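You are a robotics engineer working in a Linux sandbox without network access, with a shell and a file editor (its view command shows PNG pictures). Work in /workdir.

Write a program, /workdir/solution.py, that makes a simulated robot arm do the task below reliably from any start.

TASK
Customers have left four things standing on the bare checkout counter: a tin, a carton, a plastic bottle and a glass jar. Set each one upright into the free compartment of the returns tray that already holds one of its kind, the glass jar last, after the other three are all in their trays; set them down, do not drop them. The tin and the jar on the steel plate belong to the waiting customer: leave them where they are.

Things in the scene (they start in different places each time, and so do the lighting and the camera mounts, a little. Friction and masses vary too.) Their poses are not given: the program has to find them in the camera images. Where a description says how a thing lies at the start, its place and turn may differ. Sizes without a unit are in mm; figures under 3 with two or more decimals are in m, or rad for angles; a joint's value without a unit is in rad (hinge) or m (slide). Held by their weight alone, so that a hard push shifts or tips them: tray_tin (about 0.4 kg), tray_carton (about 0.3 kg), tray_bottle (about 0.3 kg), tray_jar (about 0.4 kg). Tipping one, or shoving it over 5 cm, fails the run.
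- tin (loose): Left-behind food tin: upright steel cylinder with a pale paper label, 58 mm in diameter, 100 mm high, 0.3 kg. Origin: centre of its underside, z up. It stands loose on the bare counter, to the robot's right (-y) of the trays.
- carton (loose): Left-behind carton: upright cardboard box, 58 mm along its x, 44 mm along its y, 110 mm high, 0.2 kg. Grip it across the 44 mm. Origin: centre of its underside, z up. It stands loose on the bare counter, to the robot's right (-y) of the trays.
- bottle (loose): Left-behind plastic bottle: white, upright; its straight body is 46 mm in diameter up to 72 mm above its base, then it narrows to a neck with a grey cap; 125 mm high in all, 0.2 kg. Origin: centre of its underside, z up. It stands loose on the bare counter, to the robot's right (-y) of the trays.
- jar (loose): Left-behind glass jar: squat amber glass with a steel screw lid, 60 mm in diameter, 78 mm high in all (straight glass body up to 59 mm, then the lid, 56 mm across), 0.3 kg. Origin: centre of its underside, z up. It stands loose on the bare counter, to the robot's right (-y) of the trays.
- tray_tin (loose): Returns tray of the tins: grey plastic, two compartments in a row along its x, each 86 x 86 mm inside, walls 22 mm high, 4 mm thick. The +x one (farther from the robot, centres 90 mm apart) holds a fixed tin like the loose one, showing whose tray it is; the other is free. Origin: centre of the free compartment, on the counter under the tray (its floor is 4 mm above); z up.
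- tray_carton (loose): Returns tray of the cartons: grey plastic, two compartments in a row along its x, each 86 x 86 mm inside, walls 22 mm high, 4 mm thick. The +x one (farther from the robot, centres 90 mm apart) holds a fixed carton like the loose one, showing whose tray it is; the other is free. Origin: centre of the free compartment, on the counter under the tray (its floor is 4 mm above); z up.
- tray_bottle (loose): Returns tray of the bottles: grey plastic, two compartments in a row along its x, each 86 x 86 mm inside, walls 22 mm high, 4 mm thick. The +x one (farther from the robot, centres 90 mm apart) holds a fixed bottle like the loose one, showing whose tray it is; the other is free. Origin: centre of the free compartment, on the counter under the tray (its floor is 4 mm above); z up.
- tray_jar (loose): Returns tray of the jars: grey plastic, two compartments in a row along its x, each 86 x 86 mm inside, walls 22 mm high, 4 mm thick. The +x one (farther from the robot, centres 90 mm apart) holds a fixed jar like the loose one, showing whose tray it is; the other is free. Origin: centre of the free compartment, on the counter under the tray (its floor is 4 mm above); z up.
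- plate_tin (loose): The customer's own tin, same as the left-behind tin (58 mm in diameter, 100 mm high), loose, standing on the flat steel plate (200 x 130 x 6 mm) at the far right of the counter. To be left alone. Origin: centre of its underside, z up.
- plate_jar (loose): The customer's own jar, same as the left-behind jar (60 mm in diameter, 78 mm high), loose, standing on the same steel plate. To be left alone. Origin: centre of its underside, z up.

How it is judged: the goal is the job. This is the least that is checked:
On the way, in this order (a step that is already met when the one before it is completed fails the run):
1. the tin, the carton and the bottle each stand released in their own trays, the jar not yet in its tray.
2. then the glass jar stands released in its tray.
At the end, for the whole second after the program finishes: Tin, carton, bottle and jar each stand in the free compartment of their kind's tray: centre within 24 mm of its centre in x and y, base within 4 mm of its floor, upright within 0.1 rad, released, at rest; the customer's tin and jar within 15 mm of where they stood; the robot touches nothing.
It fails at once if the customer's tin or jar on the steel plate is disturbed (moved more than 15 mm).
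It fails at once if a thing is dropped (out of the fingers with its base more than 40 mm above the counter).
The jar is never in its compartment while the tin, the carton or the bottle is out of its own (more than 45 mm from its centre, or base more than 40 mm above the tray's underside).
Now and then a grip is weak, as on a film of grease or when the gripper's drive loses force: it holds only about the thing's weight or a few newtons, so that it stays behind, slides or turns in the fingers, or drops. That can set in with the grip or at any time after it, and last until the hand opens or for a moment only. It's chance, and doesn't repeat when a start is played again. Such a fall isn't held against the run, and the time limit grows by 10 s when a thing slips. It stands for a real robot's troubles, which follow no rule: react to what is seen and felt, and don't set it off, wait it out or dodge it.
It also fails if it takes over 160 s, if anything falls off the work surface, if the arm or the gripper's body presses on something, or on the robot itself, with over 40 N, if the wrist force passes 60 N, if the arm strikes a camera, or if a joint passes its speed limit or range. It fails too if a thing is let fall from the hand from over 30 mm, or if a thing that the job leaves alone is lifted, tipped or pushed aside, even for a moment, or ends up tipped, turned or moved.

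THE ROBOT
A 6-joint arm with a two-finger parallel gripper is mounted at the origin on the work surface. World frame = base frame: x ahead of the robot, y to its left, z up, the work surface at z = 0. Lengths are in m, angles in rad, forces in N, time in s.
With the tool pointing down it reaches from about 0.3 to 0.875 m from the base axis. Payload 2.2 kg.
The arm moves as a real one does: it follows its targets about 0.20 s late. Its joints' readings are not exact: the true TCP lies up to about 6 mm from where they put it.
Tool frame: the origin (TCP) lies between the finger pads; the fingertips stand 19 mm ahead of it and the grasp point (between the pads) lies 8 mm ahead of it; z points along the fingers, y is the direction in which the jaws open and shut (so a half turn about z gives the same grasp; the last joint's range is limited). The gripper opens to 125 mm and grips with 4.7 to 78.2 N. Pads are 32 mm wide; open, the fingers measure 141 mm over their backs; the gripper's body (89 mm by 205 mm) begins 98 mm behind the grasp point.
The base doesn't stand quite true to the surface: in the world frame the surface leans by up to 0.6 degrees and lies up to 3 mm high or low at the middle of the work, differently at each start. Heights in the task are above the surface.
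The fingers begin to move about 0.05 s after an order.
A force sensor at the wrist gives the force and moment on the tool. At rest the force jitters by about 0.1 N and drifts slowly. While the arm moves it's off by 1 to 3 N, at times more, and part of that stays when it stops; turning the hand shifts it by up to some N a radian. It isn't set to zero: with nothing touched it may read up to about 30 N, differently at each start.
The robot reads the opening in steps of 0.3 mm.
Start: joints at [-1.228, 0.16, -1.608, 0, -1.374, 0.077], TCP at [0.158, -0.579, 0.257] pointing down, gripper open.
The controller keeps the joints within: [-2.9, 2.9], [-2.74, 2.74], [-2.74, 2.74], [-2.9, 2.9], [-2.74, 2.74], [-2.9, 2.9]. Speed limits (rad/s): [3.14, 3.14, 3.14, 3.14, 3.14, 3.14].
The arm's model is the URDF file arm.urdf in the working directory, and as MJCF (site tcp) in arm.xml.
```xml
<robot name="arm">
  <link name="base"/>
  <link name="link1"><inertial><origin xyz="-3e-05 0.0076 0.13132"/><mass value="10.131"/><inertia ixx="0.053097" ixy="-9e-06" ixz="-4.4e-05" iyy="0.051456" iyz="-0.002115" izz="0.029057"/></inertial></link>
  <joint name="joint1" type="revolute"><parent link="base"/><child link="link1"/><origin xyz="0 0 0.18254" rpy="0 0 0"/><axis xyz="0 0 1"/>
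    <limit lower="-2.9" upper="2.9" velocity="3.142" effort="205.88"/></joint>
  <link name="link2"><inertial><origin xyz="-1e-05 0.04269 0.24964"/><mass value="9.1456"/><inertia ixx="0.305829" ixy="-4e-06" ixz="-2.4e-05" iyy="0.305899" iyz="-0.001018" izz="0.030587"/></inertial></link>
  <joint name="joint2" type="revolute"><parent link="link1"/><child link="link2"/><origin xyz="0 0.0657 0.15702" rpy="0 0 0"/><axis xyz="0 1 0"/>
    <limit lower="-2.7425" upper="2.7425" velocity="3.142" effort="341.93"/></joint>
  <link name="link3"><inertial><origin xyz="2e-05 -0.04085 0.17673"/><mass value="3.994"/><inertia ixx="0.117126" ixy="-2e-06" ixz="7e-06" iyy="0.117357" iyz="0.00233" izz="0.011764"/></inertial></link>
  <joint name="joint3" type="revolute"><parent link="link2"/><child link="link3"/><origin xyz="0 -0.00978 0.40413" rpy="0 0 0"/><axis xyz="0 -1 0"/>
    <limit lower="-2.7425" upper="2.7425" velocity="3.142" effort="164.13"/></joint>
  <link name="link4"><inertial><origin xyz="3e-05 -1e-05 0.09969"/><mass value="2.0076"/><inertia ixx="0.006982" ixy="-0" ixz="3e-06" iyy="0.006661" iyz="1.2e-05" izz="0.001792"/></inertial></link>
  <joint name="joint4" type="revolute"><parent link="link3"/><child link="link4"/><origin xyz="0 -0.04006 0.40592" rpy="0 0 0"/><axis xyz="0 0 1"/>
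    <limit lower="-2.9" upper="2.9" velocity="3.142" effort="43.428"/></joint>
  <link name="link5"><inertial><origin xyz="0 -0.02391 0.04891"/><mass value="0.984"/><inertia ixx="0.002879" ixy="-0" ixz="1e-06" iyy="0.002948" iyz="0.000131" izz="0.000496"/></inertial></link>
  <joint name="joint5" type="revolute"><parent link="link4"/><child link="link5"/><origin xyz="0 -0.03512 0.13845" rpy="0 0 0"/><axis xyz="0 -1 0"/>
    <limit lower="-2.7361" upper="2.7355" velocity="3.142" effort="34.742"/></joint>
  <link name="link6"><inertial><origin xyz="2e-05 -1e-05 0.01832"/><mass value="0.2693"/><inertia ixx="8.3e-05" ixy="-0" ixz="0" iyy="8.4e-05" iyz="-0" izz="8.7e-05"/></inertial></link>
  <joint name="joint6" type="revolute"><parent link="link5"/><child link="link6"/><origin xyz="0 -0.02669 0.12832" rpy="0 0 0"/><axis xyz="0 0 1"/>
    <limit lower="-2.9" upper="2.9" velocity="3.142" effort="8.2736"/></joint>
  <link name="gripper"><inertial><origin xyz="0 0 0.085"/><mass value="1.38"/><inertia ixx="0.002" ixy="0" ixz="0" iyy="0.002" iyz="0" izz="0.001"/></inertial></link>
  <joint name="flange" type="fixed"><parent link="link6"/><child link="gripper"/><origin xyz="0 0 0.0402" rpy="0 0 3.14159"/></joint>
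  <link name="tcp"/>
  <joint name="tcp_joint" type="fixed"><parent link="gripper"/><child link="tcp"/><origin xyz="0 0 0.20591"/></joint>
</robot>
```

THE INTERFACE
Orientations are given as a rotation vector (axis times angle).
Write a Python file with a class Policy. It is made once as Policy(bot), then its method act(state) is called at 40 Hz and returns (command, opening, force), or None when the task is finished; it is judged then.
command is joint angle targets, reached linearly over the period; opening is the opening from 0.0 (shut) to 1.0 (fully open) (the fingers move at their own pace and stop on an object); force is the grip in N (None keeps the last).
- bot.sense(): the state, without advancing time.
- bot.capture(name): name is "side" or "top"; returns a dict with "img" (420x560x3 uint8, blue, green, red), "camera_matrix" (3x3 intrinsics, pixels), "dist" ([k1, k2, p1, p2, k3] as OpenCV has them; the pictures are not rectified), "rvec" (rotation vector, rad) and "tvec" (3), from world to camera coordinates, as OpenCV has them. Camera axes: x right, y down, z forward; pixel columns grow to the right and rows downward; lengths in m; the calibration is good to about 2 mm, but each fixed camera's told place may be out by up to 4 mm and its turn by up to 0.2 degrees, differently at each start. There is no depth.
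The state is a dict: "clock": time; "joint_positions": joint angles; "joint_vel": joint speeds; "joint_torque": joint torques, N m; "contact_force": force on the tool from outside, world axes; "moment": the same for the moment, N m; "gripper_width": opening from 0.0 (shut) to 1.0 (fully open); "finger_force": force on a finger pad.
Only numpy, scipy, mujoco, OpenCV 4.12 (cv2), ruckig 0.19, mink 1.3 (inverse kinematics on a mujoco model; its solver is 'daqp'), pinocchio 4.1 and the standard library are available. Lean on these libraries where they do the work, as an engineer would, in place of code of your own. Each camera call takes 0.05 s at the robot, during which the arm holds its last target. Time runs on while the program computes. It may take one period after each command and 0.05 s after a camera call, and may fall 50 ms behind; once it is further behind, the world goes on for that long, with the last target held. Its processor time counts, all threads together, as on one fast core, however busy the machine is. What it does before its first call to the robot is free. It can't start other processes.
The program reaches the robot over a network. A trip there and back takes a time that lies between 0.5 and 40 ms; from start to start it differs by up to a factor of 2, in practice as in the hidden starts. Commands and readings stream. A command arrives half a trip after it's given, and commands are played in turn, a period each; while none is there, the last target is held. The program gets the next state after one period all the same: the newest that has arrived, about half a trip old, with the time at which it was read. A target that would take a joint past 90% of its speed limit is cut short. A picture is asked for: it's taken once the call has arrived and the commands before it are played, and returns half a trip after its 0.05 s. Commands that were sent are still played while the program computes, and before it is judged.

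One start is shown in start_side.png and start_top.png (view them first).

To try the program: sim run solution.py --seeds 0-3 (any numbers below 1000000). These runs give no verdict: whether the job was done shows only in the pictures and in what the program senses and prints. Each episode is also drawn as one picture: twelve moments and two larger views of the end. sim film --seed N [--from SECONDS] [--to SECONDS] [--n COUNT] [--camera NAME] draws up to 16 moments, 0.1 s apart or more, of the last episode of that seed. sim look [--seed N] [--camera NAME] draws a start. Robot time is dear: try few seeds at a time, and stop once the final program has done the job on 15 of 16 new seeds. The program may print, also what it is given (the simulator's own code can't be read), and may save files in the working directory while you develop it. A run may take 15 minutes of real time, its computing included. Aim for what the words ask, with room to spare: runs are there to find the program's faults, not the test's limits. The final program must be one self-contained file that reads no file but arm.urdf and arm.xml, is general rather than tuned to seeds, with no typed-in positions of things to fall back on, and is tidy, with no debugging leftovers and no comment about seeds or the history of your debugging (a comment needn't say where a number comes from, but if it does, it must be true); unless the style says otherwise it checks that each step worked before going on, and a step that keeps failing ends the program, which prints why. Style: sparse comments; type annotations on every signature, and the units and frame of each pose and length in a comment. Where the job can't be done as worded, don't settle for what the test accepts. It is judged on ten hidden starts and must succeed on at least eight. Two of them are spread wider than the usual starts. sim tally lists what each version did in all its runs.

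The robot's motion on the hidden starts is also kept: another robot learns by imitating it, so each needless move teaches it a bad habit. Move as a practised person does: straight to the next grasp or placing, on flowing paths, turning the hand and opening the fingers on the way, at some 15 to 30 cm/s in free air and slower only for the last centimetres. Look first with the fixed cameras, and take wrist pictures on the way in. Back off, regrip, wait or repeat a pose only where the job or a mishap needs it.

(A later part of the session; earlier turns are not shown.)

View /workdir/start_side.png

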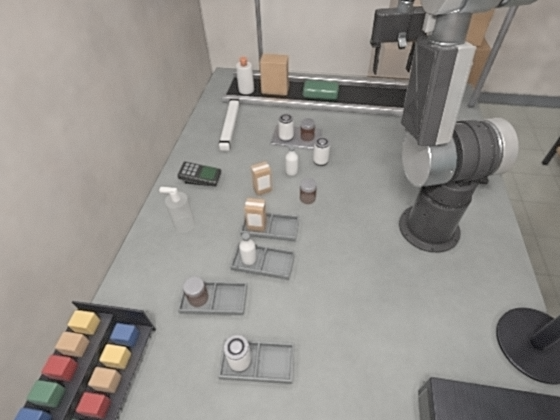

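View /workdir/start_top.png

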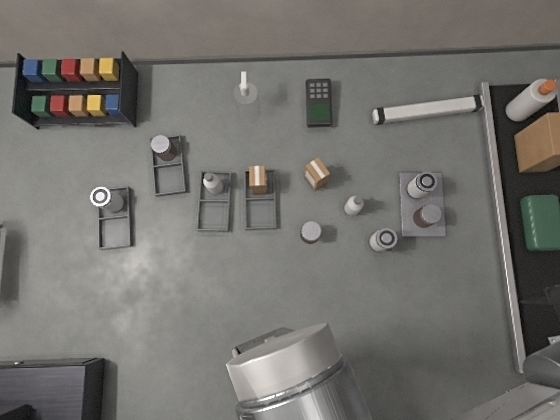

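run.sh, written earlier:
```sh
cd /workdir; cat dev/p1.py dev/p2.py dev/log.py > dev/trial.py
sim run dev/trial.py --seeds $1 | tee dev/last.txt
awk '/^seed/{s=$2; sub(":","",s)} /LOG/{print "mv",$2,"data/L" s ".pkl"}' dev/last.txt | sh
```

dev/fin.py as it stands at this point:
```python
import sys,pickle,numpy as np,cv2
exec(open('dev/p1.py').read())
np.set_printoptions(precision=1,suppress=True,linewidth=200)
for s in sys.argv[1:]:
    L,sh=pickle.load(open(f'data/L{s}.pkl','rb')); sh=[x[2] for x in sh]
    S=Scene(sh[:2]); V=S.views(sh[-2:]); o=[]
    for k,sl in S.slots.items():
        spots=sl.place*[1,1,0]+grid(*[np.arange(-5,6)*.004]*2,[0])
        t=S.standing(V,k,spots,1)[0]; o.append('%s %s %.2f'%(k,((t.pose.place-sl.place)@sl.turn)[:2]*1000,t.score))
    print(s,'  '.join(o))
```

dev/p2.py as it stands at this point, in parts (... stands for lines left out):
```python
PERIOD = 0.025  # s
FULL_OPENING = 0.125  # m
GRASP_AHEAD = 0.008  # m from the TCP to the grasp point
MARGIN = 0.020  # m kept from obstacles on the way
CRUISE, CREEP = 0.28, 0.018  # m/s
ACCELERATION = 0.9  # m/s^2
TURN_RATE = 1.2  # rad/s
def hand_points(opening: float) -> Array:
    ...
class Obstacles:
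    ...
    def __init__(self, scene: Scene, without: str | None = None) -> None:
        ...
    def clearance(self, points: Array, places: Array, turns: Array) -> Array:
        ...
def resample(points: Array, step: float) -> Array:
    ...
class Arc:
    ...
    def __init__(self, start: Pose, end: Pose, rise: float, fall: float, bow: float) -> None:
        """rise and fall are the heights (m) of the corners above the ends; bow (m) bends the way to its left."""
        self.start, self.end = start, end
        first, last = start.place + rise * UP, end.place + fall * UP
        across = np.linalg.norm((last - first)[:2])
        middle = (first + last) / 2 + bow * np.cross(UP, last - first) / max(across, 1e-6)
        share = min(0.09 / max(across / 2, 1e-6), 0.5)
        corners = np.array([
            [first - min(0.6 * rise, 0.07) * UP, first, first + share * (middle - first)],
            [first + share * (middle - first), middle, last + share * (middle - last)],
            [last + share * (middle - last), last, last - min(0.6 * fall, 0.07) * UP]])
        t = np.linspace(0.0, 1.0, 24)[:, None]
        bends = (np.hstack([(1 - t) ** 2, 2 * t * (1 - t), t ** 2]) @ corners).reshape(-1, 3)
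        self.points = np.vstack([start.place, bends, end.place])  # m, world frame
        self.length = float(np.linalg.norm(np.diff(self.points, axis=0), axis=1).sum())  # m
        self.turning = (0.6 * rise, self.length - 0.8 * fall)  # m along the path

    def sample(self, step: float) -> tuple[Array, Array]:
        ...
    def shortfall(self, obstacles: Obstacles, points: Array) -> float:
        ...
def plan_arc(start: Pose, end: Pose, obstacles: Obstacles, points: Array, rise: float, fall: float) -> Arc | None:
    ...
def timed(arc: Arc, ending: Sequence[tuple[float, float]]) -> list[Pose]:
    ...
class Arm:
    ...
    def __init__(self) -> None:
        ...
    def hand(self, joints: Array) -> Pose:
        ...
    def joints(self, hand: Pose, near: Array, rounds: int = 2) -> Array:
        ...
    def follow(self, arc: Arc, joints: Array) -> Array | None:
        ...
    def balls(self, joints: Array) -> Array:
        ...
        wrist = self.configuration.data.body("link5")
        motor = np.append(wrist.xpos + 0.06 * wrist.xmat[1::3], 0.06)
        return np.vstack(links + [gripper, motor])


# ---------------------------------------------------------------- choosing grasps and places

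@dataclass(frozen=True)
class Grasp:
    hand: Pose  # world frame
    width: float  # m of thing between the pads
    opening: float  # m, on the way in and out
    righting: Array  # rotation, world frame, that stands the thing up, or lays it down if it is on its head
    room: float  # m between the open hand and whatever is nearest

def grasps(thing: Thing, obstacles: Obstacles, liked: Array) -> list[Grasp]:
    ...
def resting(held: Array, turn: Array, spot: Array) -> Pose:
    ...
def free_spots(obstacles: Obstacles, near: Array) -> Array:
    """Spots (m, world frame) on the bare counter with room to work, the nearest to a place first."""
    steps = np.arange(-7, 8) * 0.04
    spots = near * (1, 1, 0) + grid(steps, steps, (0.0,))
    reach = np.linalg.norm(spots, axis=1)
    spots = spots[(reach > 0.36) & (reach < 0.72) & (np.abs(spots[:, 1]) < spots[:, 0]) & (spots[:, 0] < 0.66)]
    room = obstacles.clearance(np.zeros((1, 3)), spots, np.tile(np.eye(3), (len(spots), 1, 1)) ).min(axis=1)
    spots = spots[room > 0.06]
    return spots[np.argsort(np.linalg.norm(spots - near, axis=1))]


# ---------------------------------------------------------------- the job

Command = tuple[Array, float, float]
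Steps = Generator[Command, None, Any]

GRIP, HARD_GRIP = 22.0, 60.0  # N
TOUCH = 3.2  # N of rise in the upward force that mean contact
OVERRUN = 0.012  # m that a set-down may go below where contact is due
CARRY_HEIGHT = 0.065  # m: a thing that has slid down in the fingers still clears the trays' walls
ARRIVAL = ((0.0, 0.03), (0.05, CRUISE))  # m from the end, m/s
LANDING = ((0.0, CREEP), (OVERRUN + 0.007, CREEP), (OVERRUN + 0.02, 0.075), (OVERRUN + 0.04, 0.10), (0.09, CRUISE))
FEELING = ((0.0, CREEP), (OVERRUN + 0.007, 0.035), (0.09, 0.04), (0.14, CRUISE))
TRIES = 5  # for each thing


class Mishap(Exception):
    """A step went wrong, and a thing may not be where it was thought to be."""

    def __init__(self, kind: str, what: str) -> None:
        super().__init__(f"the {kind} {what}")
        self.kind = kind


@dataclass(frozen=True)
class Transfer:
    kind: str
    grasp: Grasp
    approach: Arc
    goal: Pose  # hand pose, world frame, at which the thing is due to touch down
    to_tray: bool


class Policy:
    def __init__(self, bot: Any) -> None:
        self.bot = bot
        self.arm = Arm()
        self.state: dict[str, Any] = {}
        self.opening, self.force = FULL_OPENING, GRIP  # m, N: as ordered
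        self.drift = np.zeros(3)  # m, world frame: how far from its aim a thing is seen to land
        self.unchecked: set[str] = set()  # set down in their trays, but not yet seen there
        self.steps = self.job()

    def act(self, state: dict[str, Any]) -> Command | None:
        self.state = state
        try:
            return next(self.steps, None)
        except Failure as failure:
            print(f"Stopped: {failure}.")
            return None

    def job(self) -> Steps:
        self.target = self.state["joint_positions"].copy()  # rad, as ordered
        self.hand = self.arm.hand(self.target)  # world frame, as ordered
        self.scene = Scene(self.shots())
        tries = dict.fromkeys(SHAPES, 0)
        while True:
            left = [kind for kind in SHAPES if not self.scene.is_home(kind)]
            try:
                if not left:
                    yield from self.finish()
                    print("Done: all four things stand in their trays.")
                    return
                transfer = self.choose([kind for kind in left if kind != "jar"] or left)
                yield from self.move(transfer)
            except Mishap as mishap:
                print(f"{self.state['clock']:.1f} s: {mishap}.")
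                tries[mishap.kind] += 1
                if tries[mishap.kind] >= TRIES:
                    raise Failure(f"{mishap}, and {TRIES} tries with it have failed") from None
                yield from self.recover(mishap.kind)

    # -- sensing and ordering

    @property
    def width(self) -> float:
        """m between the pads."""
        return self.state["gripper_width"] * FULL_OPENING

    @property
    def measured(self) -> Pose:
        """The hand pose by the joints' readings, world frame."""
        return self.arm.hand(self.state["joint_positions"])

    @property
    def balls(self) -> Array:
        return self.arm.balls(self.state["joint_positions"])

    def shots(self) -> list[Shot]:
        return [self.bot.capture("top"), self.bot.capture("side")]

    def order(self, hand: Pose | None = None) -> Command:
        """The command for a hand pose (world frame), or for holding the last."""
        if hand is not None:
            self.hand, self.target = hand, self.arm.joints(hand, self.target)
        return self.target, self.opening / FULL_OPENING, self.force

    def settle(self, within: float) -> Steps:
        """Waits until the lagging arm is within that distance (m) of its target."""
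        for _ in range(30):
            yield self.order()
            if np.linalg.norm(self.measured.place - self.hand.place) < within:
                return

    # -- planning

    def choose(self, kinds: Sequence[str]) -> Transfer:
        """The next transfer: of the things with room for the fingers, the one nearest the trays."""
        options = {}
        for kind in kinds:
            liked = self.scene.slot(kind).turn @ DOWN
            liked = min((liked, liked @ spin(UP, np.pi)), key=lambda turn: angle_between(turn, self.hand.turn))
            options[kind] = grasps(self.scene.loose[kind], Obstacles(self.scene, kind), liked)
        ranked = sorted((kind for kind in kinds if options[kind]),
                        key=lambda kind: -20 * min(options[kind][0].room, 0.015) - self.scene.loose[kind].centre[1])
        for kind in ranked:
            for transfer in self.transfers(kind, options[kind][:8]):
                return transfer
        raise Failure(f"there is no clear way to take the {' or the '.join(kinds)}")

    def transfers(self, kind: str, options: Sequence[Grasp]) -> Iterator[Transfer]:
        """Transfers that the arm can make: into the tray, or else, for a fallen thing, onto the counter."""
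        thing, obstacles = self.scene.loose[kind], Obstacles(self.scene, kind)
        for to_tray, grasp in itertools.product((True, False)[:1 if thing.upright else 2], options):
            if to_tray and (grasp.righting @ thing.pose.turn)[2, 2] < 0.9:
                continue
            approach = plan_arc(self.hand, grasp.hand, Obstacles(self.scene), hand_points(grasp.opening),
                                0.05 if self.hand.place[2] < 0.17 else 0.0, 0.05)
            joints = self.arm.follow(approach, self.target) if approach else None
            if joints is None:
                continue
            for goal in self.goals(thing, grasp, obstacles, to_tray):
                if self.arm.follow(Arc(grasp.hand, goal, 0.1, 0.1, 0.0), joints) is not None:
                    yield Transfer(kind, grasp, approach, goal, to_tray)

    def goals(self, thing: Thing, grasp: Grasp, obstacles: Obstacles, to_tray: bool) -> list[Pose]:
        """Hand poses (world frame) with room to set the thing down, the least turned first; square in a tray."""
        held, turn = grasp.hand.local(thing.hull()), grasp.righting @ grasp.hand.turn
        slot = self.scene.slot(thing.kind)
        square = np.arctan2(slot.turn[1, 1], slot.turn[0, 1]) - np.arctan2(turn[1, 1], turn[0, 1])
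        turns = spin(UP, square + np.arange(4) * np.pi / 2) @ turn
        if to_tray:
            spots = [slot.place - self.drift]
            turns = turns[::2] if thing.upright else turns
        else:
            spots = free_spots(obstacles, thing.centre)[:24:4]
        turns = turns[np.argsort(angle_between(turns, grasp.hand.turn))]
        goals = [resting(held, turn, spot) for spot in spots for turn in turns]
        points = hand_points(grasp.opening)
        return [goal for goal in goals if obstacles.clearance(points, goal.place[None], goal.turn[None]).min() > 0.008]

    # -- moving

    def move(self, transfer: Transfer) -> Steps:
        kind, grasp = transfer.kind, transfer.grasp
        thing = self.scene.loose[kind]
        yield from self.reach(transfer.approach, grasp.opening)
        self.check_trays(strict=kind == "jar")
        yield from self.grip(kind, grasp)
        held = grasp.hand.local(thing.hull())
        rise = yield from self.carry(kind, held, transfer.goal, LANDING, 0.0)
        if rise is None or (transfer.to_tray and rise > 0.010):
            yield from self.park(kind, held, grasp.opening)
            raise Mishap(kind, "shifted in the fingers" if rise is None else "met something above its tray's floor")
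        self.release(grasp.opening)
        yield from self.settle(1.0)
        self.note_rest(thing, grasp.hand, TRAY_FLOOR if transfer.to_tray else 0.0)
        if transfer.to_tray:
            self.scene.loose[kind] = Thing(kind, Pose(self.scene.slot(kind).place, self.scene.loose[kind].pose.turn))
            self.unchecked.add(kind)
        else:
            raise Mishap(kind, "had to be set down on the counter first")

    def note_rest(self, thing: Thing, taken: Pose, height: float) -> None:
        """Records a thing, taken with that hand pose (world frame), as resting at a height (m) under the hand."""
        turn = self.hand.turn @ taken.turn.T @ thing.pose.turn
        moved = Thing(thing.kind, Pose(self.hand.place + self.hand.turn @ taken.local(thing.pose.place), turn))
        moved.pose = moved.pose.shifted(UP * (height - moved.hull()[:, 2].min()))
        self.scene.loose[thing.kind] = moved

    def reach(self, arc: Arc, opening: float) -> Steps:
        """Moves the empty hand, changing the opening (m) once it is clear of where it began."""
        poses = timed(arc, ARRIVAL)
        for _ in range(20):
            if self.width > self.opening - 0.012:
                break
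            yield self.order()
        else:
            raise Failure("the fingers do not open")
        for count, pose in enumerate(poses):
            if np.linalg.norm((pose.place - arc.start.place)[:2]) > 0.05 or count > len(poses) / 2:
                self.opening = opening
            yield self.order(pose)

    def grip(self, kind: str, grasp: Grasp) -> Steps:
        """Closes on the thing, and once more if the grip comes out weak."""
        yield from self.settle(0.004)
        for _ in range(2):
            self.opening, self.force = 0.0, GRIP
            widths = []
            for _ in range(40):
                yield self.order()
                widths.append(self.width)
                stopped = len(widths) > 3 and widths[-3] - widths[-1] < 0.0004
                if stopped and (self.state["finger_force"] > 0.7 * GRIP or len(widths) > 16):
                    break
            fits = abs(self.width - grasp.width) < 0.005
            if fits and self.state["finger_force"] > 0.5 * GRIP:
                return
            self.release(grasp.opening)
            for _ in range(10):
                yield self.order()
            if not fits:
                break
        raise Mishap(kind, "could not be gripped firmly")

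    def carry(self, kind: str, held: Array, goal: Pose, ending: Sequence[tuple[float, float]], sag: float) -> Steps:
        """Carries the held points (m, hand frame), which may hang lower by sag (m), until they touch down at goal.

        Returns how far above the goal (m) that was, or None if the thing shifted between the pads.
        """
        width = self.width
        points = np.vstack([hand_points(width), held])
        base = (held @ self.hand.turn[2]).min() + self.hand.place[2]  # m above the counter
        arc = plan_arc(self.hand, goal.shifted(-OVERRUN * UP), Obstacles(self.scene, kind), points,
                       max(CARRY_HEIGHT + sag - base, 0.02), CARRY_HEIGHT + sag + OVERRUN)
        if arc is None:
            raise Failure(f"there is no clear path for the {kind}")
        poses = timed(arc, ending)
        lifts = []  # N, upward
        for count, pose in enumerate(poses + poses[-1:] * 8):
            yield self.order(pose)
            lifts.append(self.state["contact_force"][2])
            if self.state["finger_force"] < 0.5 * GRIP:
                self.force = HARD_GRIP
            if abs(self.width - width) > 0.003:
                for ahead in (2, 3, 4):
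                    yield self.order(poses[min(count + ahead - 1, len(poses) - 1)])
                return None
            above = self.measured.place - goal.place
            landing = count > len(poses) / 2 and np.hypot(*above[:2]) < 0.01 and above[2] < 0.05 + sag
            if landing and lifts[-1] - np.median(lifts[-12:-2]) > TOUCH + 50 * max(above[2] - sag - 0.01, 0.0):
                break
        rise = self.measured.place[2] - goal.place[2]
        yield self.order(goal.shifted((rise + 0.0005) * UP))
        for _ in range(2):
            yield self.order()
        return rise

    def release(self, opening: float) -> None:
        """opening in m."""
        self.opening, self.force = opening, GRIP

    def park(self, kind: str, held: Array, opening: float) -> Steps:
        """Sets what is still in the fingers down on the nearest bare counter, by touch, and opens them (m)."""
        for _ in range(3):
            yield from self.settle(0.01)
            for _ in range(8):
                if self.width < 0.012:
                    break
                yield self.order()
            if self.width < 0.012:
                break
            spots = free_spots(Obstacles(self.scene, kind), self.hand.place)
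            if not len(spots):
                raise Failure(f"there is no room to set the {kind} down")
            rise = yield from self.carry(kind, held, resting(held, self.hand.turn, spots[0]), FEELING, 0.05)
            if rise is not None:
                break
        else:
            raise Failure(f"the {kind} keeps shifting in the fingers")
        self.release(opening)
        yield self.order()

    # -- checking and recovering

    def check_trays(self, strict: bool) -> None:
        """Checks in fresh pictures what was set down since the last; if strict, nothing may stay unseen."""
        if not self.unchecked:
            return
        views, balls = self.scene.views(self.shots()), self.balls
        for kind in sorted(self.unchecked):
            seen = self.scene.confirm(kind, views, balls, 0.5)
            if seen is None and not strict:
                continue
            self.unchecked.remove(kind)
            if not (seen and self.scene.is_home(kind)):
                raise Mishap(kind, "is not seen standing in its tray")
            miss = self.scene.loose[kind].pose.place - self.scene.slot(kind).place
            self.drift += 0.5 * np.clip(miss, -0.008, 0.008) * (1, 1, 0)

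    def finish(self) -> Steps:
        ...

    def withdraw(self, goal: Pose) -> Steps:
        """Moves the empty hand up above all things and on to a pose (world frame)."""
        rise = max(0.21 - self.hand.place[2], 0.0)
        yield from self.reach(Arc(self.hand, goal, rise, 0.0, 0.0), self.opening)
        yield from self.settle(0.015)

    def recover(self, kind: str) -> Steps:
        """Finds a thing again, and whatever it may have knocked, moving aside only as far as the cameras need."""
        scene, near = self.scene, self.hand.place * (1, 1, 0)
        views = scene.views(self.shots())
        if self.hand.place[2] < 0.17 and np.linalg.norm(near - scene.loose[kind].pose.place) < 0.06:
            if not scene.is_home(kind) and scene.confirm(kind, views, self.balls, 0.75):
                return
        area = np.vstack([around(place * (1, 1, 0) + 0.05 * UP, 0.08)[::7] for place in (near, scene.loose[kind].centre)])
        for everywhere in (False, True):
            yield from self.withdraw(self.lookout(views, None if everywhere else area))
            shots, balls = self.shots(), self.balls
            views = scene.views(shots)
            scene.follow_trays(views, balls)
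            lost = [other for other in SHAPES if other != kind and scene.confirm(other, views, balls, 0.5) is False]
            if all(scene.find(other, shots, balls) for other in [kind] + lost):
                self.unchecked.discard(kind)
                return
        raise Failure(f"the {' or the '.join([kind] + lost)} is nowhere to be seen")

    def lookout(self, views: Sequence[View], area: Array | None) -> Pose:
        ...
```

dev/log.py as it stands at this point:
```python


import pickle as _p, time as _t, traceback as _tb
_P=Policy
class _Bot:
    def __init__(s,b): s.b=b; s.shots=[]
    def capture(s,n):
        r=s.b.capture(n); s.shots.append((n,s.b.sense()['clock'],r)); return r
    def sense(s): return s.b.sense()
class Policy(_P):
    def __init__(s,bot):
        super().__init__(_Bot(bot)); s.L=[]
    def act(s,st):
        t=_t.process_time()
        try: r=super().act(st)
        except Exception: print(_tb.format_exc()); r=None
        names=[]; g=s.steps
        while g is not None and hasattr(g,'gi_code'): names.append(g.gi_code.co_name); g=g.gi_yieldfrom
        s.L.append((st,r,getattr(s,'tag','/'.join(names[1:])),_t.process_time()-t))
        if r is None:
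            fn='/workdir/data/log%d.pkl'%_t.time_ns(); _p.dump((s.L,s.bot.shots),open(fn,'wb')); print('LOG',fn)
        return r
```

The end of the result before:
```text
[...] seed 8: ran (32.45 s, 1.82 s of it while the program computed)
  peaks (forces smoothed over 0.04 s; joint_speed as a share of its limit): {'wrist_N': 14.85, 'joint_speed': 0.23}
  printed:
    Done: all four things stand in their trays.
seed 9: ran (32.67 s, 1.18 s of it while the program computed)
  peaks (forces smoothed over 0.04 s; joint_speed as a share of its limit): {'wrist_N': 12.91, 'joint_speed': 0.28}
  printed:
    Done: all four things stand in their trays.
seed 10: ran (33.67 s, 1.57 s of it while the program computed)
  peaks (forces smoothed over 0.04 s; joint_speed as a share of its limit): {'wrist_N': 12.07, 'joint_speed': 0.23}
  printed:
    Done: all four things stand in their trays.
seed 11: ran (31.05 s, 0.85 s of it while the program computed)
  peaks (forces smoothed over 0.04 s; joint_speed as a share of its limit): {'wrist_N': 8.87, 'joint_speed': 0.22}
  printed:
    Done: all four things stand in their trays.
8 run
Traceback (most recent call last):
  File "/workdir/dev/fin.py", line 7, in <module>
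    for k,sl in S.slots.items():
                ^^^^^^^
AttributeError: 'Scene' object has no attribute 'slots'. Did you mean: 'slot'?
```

```bash
cd /workdir; sed -i 's/for k,sl in S.slots.items():/for k,sl in [(k,S.slot(k)) for k in SHAPES]:/; s/S.standing(V,k,spots,1)\[0\]/search(V,k,spots+.004*UP,standing_turns(k))[0]/' dev/fin.py; python dev/fin.py 4 5 6 7 8 9 10 11; python dev/plot.py 5 5 40
```

View /workdir/pics/plot.png

```text
4 carton [1.  0.1] 0.28  jar [0.7 0. ] 0.32  tin [ 2.8 -3.1] 0.54  bottle [2.2 1. ] 0.42
5 carton [-0.1  0.7] 0.47  jar [6.4 1. ] 0.38  tin [-0.1  1.5] 0.52  bottle [ 1.  -2.4] 0.47
6 carton [1.5 0. ] 0.52  jar [ 2.5 -0.4] 0.22  tin [2.3 0.9] 0.68  bottle [3.1 6.3] 0.40
7 carton [0.1 1.7] 0.50  jar [0.8 5.5] 0.57  tin [ 1.7 -0.6] 0.69  bottle [ 3.5 -4.6] 0.38
8 carton [-6.3 -4.7] 0.49  jar [ 4.7 -0.7] 0.45  tin [ 3.8 -2.8] 0.65  bottle [3.1 1.9] 0.38
9 carton [0.3 2.5] 0.44  jar [-0.8 -1.4] 0.46  tin [4.  0.5] 0.47  bottle [1.8 0. ] 0.16
10 carton [ 2.5 -0.2] 0.44  jar [2.9 3.7] 0.36  tin [2.2 2.7] 0.41  bottle [ 1.6 -1.4] 0.44
11 carton [-8.7 -0.6] 0.32  jar [1.6 1.4] 0.53  tin [0.8 0.1] 0.70  bottle [0. 0.] 0.29
```

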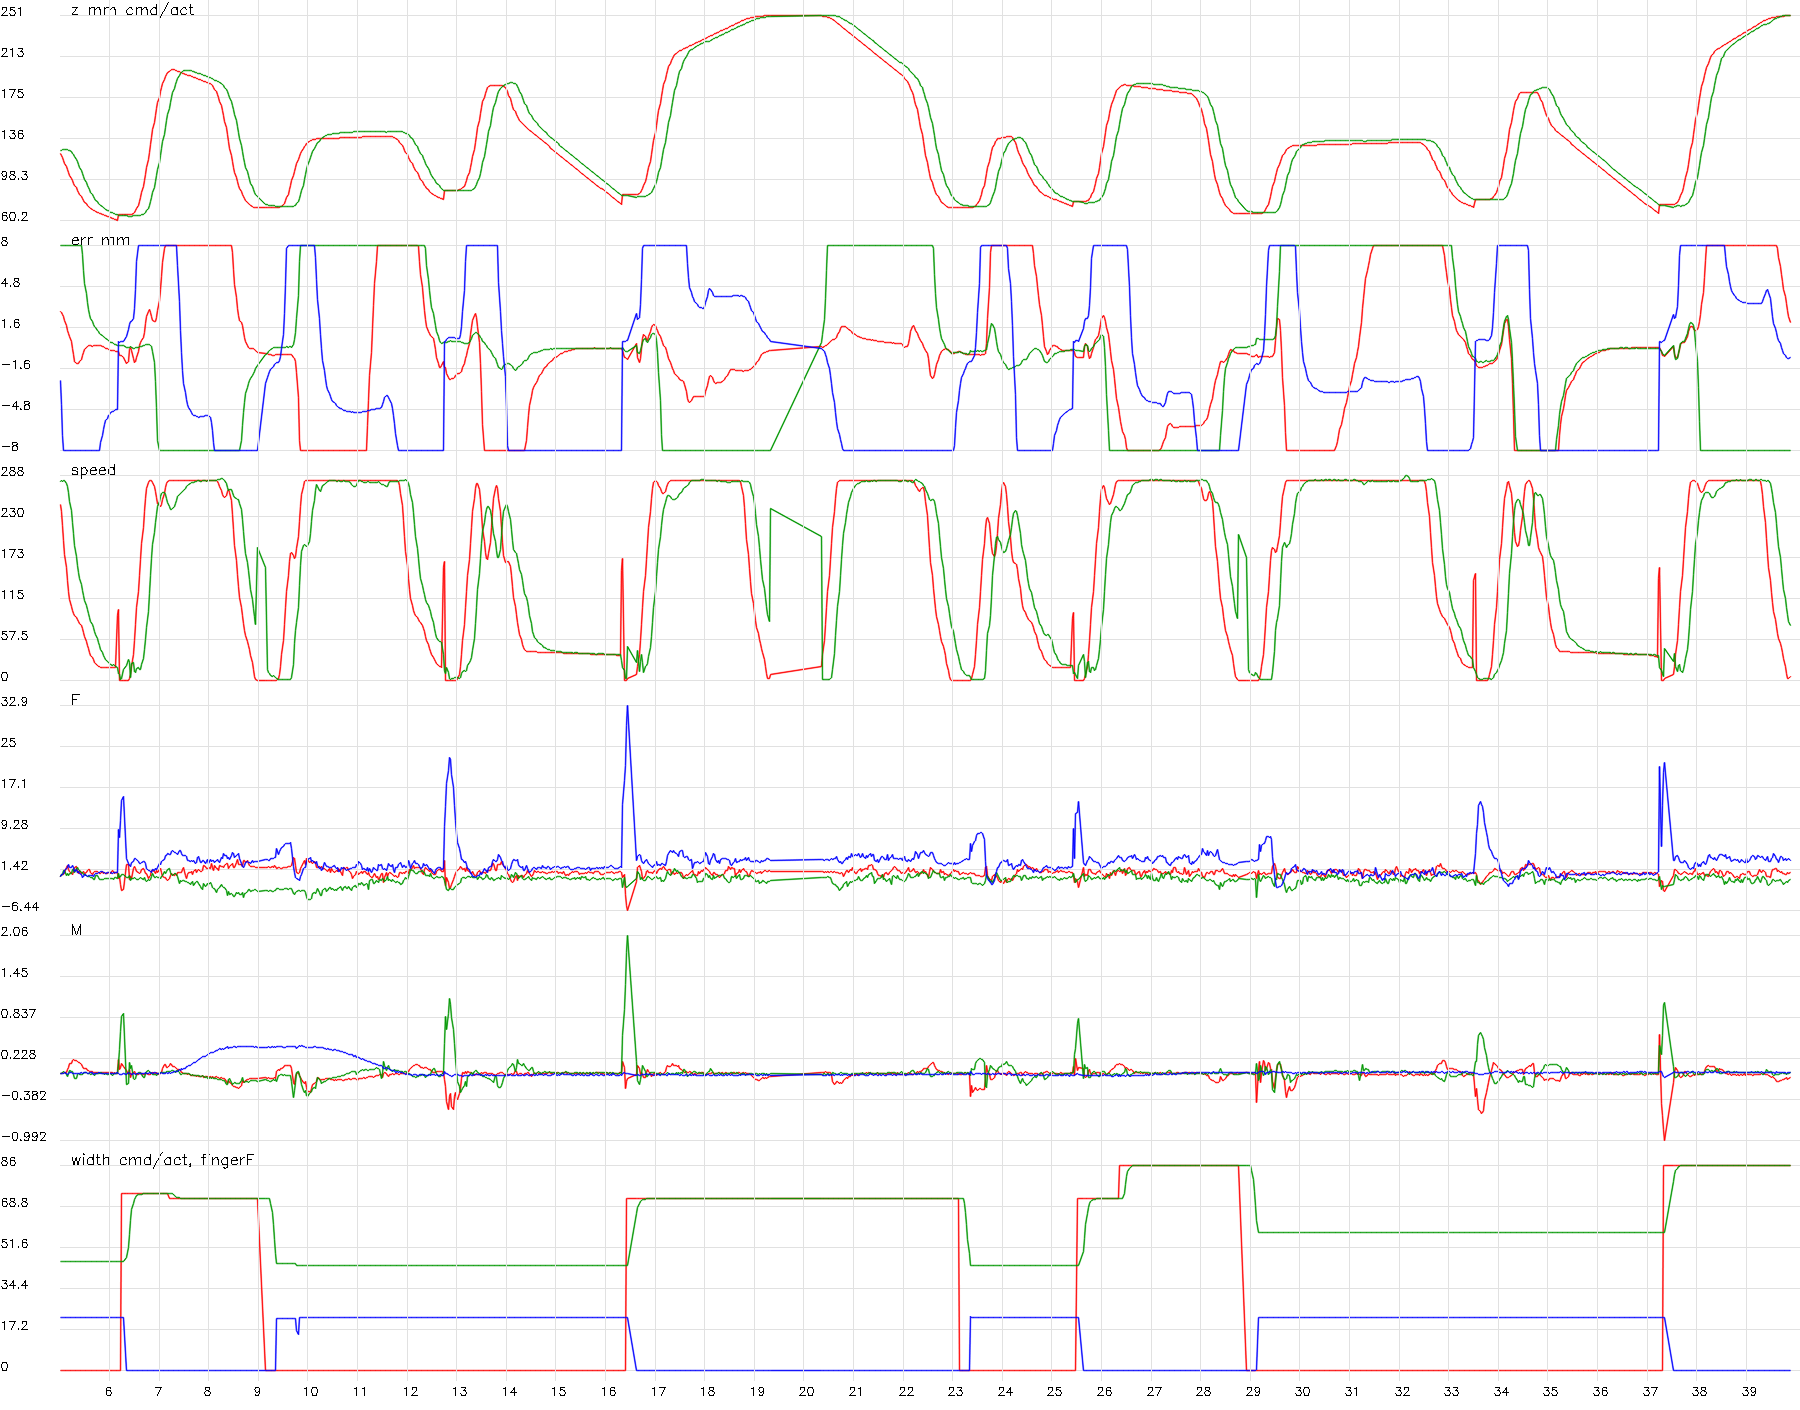

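```bash
cd /workdir; python - <<'E'
s=open('dev/p2.py').read()
s=s.replace("min(0.6 * rise, 0.07)","min(0.5 * rise, 0.07)").replace("min(0.6 * fall, 0.07)","min(0.5 * fall, 0.07)")
s=s.replace("self.turning = (0.6 * rise, self.length - 0.8 * fall)","self.turning = (0.65 * rise, self.length - 0.8 * fall)")
s=s.replace("np.tile(np.eye(3), (len(spots), 1, 1)) )","np.tile(np.eye(3), (len(spots), 1, 1)))")
x=s.index("OVERRUN = "); y=s.index("@dataclass(frozen=True)\nclass Transfer")
s=s[:x]+'''CARRY_HEIGHT = 0.060  # m: a thing that has slid down in the fingers still clears the trays' walls
LONGEST_SLIDE = 0.055  # m that a thing can slide down and still be held
EMPTY = 0.012  # m between the pads: less than any part of any thing
TRIES = 5  # for each thing


class Mishap(Exception):
    """A step went wrong, and a thing is now somewhere near a place (m, world frame)."""

    def __init__(self, kind: str, what: str, place: Array) -> None:
        super().__init__(f"the {kind} {what}")
        self.kind, self.place = kind, place


class Lean:
    """The counter's slope in the world frame, learnt from where things touch down."""

    NOISE = 0.002  # m, of one touch

    def __init__(self) -> None:
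        self.slope, self.spread = np.zeros(2), np.eye(2) * 0.005 ** 2

    def expect(self, way: Array) -> tuple[float, float]:
        """The counter's rise along a way, and its standard deviation (m, world frame)."""
        return float(self.slope @ way[:2]), float(np.sqrt(way[:2] @ self.spread @ way[:2] + self.NOISE ** 2))

    def learn(self, way: Array, rise: float) -> None:
        """way and the rise felt along it in m, world frame."""
        expected, deviation = self.expect(way)
        gain = self.spread @ way[:2] / deviation ** 2
        self.slope = self.slope + gain * (rise - expected)
        self.spread = self.spread - np.outer(gain, way[:2] @ self.spread)


'''+s[y:]
s=s.replace('''        self.unchecked: set[str] = set()''','''        self.lean = Lean()
        self.unchecked: set[str] = set()''')
s=s.replace("yield from self.recover(mishap.kind)","yield from self.recover(mishap.kind, mishap.place)")
x=s.index("    def move(self"); y=s.index("    def reach(self")
s=s[:x]+'''    def move(self, transfer: Transfer) -> Steps:
        kind, grasp = transfer.kind, transfer.grasp
        thing = self.scene.loose[kind]
        yield from self.reach(transfer.approach, grasp.opening)
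        self.check_trays(strict=kind == "jar")
        yield from self.grip(kind, grasp)

        held = grasp.hand.local(thing.hull())
        way = transfer.goal.place - grasp.hand.place
        expected, deviation = self.lean.expect(way)
        if not thing.upright:
            deviation += 0.002
        goal = transfer.goal.shifted((self.measured.place[2] - grasp.hand.place[2] + expected) * UP)
        early = yield from self.carry(kind, held, goal, 2 * deviation, 3 * deviation + 0.004)
        if early is None:
            yield from self.park(kind, held, grasp.opening, LONGEST_SLIDE)
            raise Mishap(kind, "slipped in the fingers", self.hand.place)
        if transfer.to_tray and early > 2 * deviation + 0.007:
            yield from self.park(kind, held, grasp.opening, early + 0.004)
            raise Mishap(kind, "touched down too high to be let go in its tray", self.hand.place)
        yield from self.release(grasp.opening)
        if not transfer.to_tray:
            raise Mishap(kind, "had to be turned over on the counter first", self.hand.place)

        if thing.upright:
            self.lean.learn(way, expected + early)
        turn = goal.turn @ grasp.hand.turn.T @ thing.pose.turn
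        self.scene.loose[kind] = Thing(kind, Pose(self.scene.slot(kind).place, turn))
        self.unchecked.add(kind)

'''+s[y:]
s=s.replace("poses = timed(arc, ARRIVAL)","poses = timed(arc, ((0.0, 0.04), (0.05, CRUISE)))")
s=s.replace("yield from self.settle(0.004)","yield from self.settle(0.003)")
s=s.replace('''            self.release(grasp.opening)
            for _ in range(10):''','''            yield from self.release(grasp.opening)
            for _ in range(10):''')
s=s.replace('Mishap(kind, "could not be gripped firmly")','Mishap(kind, "could not be gripped firmly", self.hand.place)')
s=s.replace('Mishap(kind, "is not seen standing in its tray")','Mishap(kind, "is not seen standing in its tray", self.scene.slot(kind).place)')
x=s.index("    def carry(self"); y=s.index("    # -- checking and recovering")
s=s[:x]+'''    def carry(self, kind: str, held: Array, goal: Pose, above: float, below: float) -> Steps:
        """Carries the held points (m, hand frame) to a goal, feeling for contact from above to below it (m).

        Returns how far above the goal (m) the thing came to rest, or None if it shifted between the pads.
        """
        width = self.width
        base = (held @ self.hand.turn[2]).min() + self.hand.place[2]  # m above the counter
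        arc = plan_arc(self.hand, goal.shifted(-below * UP), Obstacles(self.scene, kind),
                       np.vstack([hand_points(width), held, held - above * self.hand.turn[2]]),
                       max(CARRY_HEIGHT + above - base, 0.02), CARRY_HEIGHT + above + below)
        if arc is None:
            raise Failure(f"there is no clear path for the {kind}")
        slow = above + below
        poses = timed(arc, ((0.0, CREEP), (slow, CREEP), (slow + 0.012, 0.07), (slow + 0.03, 0.10), (slow + 0.07, CRUISE)))
        lifts = []  # N, upward
        for count, pose in enumerate(poses + poses[-1:] * 8):
            yield self.order(pose)
            lifts.append(self.state["contact_force"][2])
            if self.state["finger_force"] < 0.5 * GRIP:
                self.force = HARD_GRIP
            if abs(self.width - width) > 0.003:
                return None
            off = self.measured.place - goal.place
            if count > len(poses) / 2 and np.hypot(*off[:2]) < 0.012:
                # The reading is rougher while the arm is still slowing down.
                if lifts[-1] - np.median(lifts[-12:-2]) > TOUCH + 50 * max(off[2] - above - 0.005, 0.0):
                    break
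        early = self.measured.place[2] - goal.place[2]
        for _ in range(3):
            yield self.order(goal.shifted((early + 0.0005) * UP))
        return early

    def release(self, opening: float) -> Steps:
        """opening in m."""
        self.opening, self.force = opening, GRIP
        yield self.order()

    def park(self, kind: str, held: Array, opening: float, slide: float) -> Steps:
        """Sets down on bare counter whatever of the held points (m, hand frame) is left, and opens (m).

        It may have slid down by as much as slide (m).
        """
        for _ in range(3):
            for _ in range(10):
                if self.width > EMPTY:
                    yield self.order()
            if self.width <= EMPTY:
                break
            spots = free_spots(Obstacles(self.scene, kind), self.hand.place)
            if not len(spots):
                raise Failure(f"there is no room to set the {kind} down")
            goal = resting(held, self.hand.turn, spots[0])
            if (yield from self.carry(kind, held, goal, slide, 0.012)) is not None:
                break
            slide = LONGEST_SLIDE
        else:
            raise Failure(f"the {kind} keeps shifting in the fingers")
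        yield from self.release(opening)

'''+s[y:]
x=s.index("    def recover(self"); y=s.index("        for everywhere in")
s=s[:x]+'''    def recover(self, kind: str, near: Array) -> Steps:
        """Finds a thing again, lost near a place (m, world frame), and whatever it may have knocked."""
        scene = self.scene
        views = scene.views(scene.first_shots)
        area = around(np.append(near[:2], 0.05), 0.08)
'''+s[y:]
open('dev/p2.py','w').write(s)

s=open('dev/log.py').read()
s=s.replace("class Policy(_P):",'''_c=Scene.confirm
def _conf(s,k,v,a,sh):
    r=_c(s,k,v,a,sh); t=s.loose[k]
    if VERB: print('  confirm',k,r,[x.sees(t.hull(),a) for x in v],'%.2f/%.2f'%(t.score,s.first_sight[k].score),(s.slot(k).local(t.pose.place)*1000).round(1))
    return r
Scene.confirm=_conf
_f=Scene.find
def _find(s,k,sh,a):
    r=_f(s,k,sh,a); t=s.loose[k]; print('  find',k,r,t.centre.round(3),t.pose.turn[:,2].round(2),'%.2f/%.2f'%(t.score,s.first_sight[k].score)); return r
Scene.find=_find
_l=Lean.learn
def _learn(s,w,r):
    if VERB: print('  touch %.1f expected %.1f +- %.1f'%(r*1e3,*(np.array(s.expect(w))*1e3)))
    _l(s,w,r)
Lean.learn=_learn
import json as _j
_cfg=_j.load(open('/workdir/dev/cfg.json')); VERB=_cfg['verb']
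class Policy(_P):
    drops=None; fault=0
    def carry(s,kind,held,goal,above,below):
        if s.drops is None:
            s.rng=np.random.default_rng(int(abs(s.state['contact_force'][0])*1e5)); s.drops=list(s.rng.choice(_cfg['kinds'],_cfg['n'],replace=False))
        g=super().carry(kind,held,goal,above,below); p0=s.hand.place.copy(); frac=s.rng.uniform(*_cfg['frac']); w=s.width
        while True:
            try: c=next(g)
            except StopIteration as e: return e.value
            if kind in s.drops and s.hand.place[2]>p0[2]+.005 and np.linalg.norm((s.hand.place-p0)[:2])>=frac*np.linalg.norm((goal.place-p0)[:2]):
                s.drops.remove(kind); s.fault=_cfg['ticks']; s.fw=(w+.002)/.125; print('  inject',kind,'%.1f'%s.state['clock'],s.hand.place.round(3))
            if s.fault: s.fault-=1; c=(c[0],s.fw,c[2])
            yield c''')
open('dev/log.py','w').write(s)
E
echo '{"verb":1,"kinds":["tin","carton","bottle","jar"],"n":1,"frac":[0.1,0.8],"ticks":7}' > dev/cfg.json
bash dev/run.sh 12-13 | grep -v -e LOG
```

```text
seed 12: ran (40.38 s, 1.31 s of it while the program computed)
  peaks (forces smoothed over 0.04 s; joint_speed as a share of its limit): {'wrist_N': 9.74, 'joint_speed': 0.56}
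  printed:
      touch -2.1 expected 0.0 +- 3.6
      confirm bottle True [True, True] 0.41/0.34 [-1.3  3.4  0. ]
      touch -0.1 expected -1.0 +- 2.5
      confirm tin True [True, True] 0.66/0.50 [1.4 1.6 0. ]
      inject carton 21.5 [ 0.438 -0.13   0.184]
    22.0 s: the carton slipped in the fingers.
      confirm jar True [True, True] 0.61/0.64 [ -45.2 -274.7   -2. ]
      confirm tin True [True, True] 0.67/0.50 [1.4 0.1 0. ]
      confirm bottle True [True, True] 0.39/0.34 [-0.5  3.4 -0. ]
      find carton True [ 0.39  -0.135  0.031] [1. 0. 0.] 0.35/0.47
      confirm carton True [False, True] 0.36/0.47 [ 5.6 -1.3 -0. ]
      touch 1.2 expected -0.3 +- 2.2
      confirm jar True [False, True] 0.72/0.64 [10.5  0.2  0. ]
    Done: all four things stand in their trays.
seed 13: ran (35.92 s, 1.57 s of it while the program computed)
  peaks (forces smoothed over 0.04 s; joint_speed as a share of its limit): {'wrist_N': 9.91, 'joint_speed': 0.27}
  printed:
      touch 3.1 expected 0.0 +- 3.4
      confirm bottle True [True, True] 0.31/0.46 [0. 0. 0.]
      touch 3.0 expected 1.2 +- 2.3
      confirm tin True [True, True] 0.69/0.63 [2.5 0.2 0. ]
      touch 3.3 expected 2.8 +- 2.5
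      confirm carton True [True, True] 0.50/0.52 [ 2.2  2.8 -0. ]
      inject jar 28.2 [0.525 0.238 0.196]
    28.7 s: the jar slipped in the fingers.
      confirm carton True [True, True] 0.48/0.52 [ 2.4  7.6 -0. ]
      confirm tin False [False, True] 0.69/0.63 [2.5 0.2 0. ]
      confirm bottle True [True, True] 0.30/0.46 [-0.   0.8  0. ]
      find jar True [0.448 0.295 0.041] [-1.    0.05 -0.08] 0.32/0.56
      find tin False [0.503 0.086 0.054] [0. 0. 1.] 0.69/0.63
      confirm carton True [True, True] 0.49/0.52 [ 2.3  2.2 -0. ]
      confirm tin True [True, True] 0.67/0.63 [  3.5 -13.8  -0. ]
      confirm bottle True [True, True] 0.30/0.46 [0.6 0.1 0. ]
      find jar True [0.512 0.187 0.032] [-0.2  -0.98  0.  ] 0.39/0.56
    Stopped: there is no clear way to take the jar.
seed 12 drawn, picture: /workdir/pics/film_30_12.png
seed 13 drawn, picture: /workdir/pics/film_30_13.png
2 run
```

View /workdir/pics/film_30_12.png

View /workdir/pics/film_30_13.png

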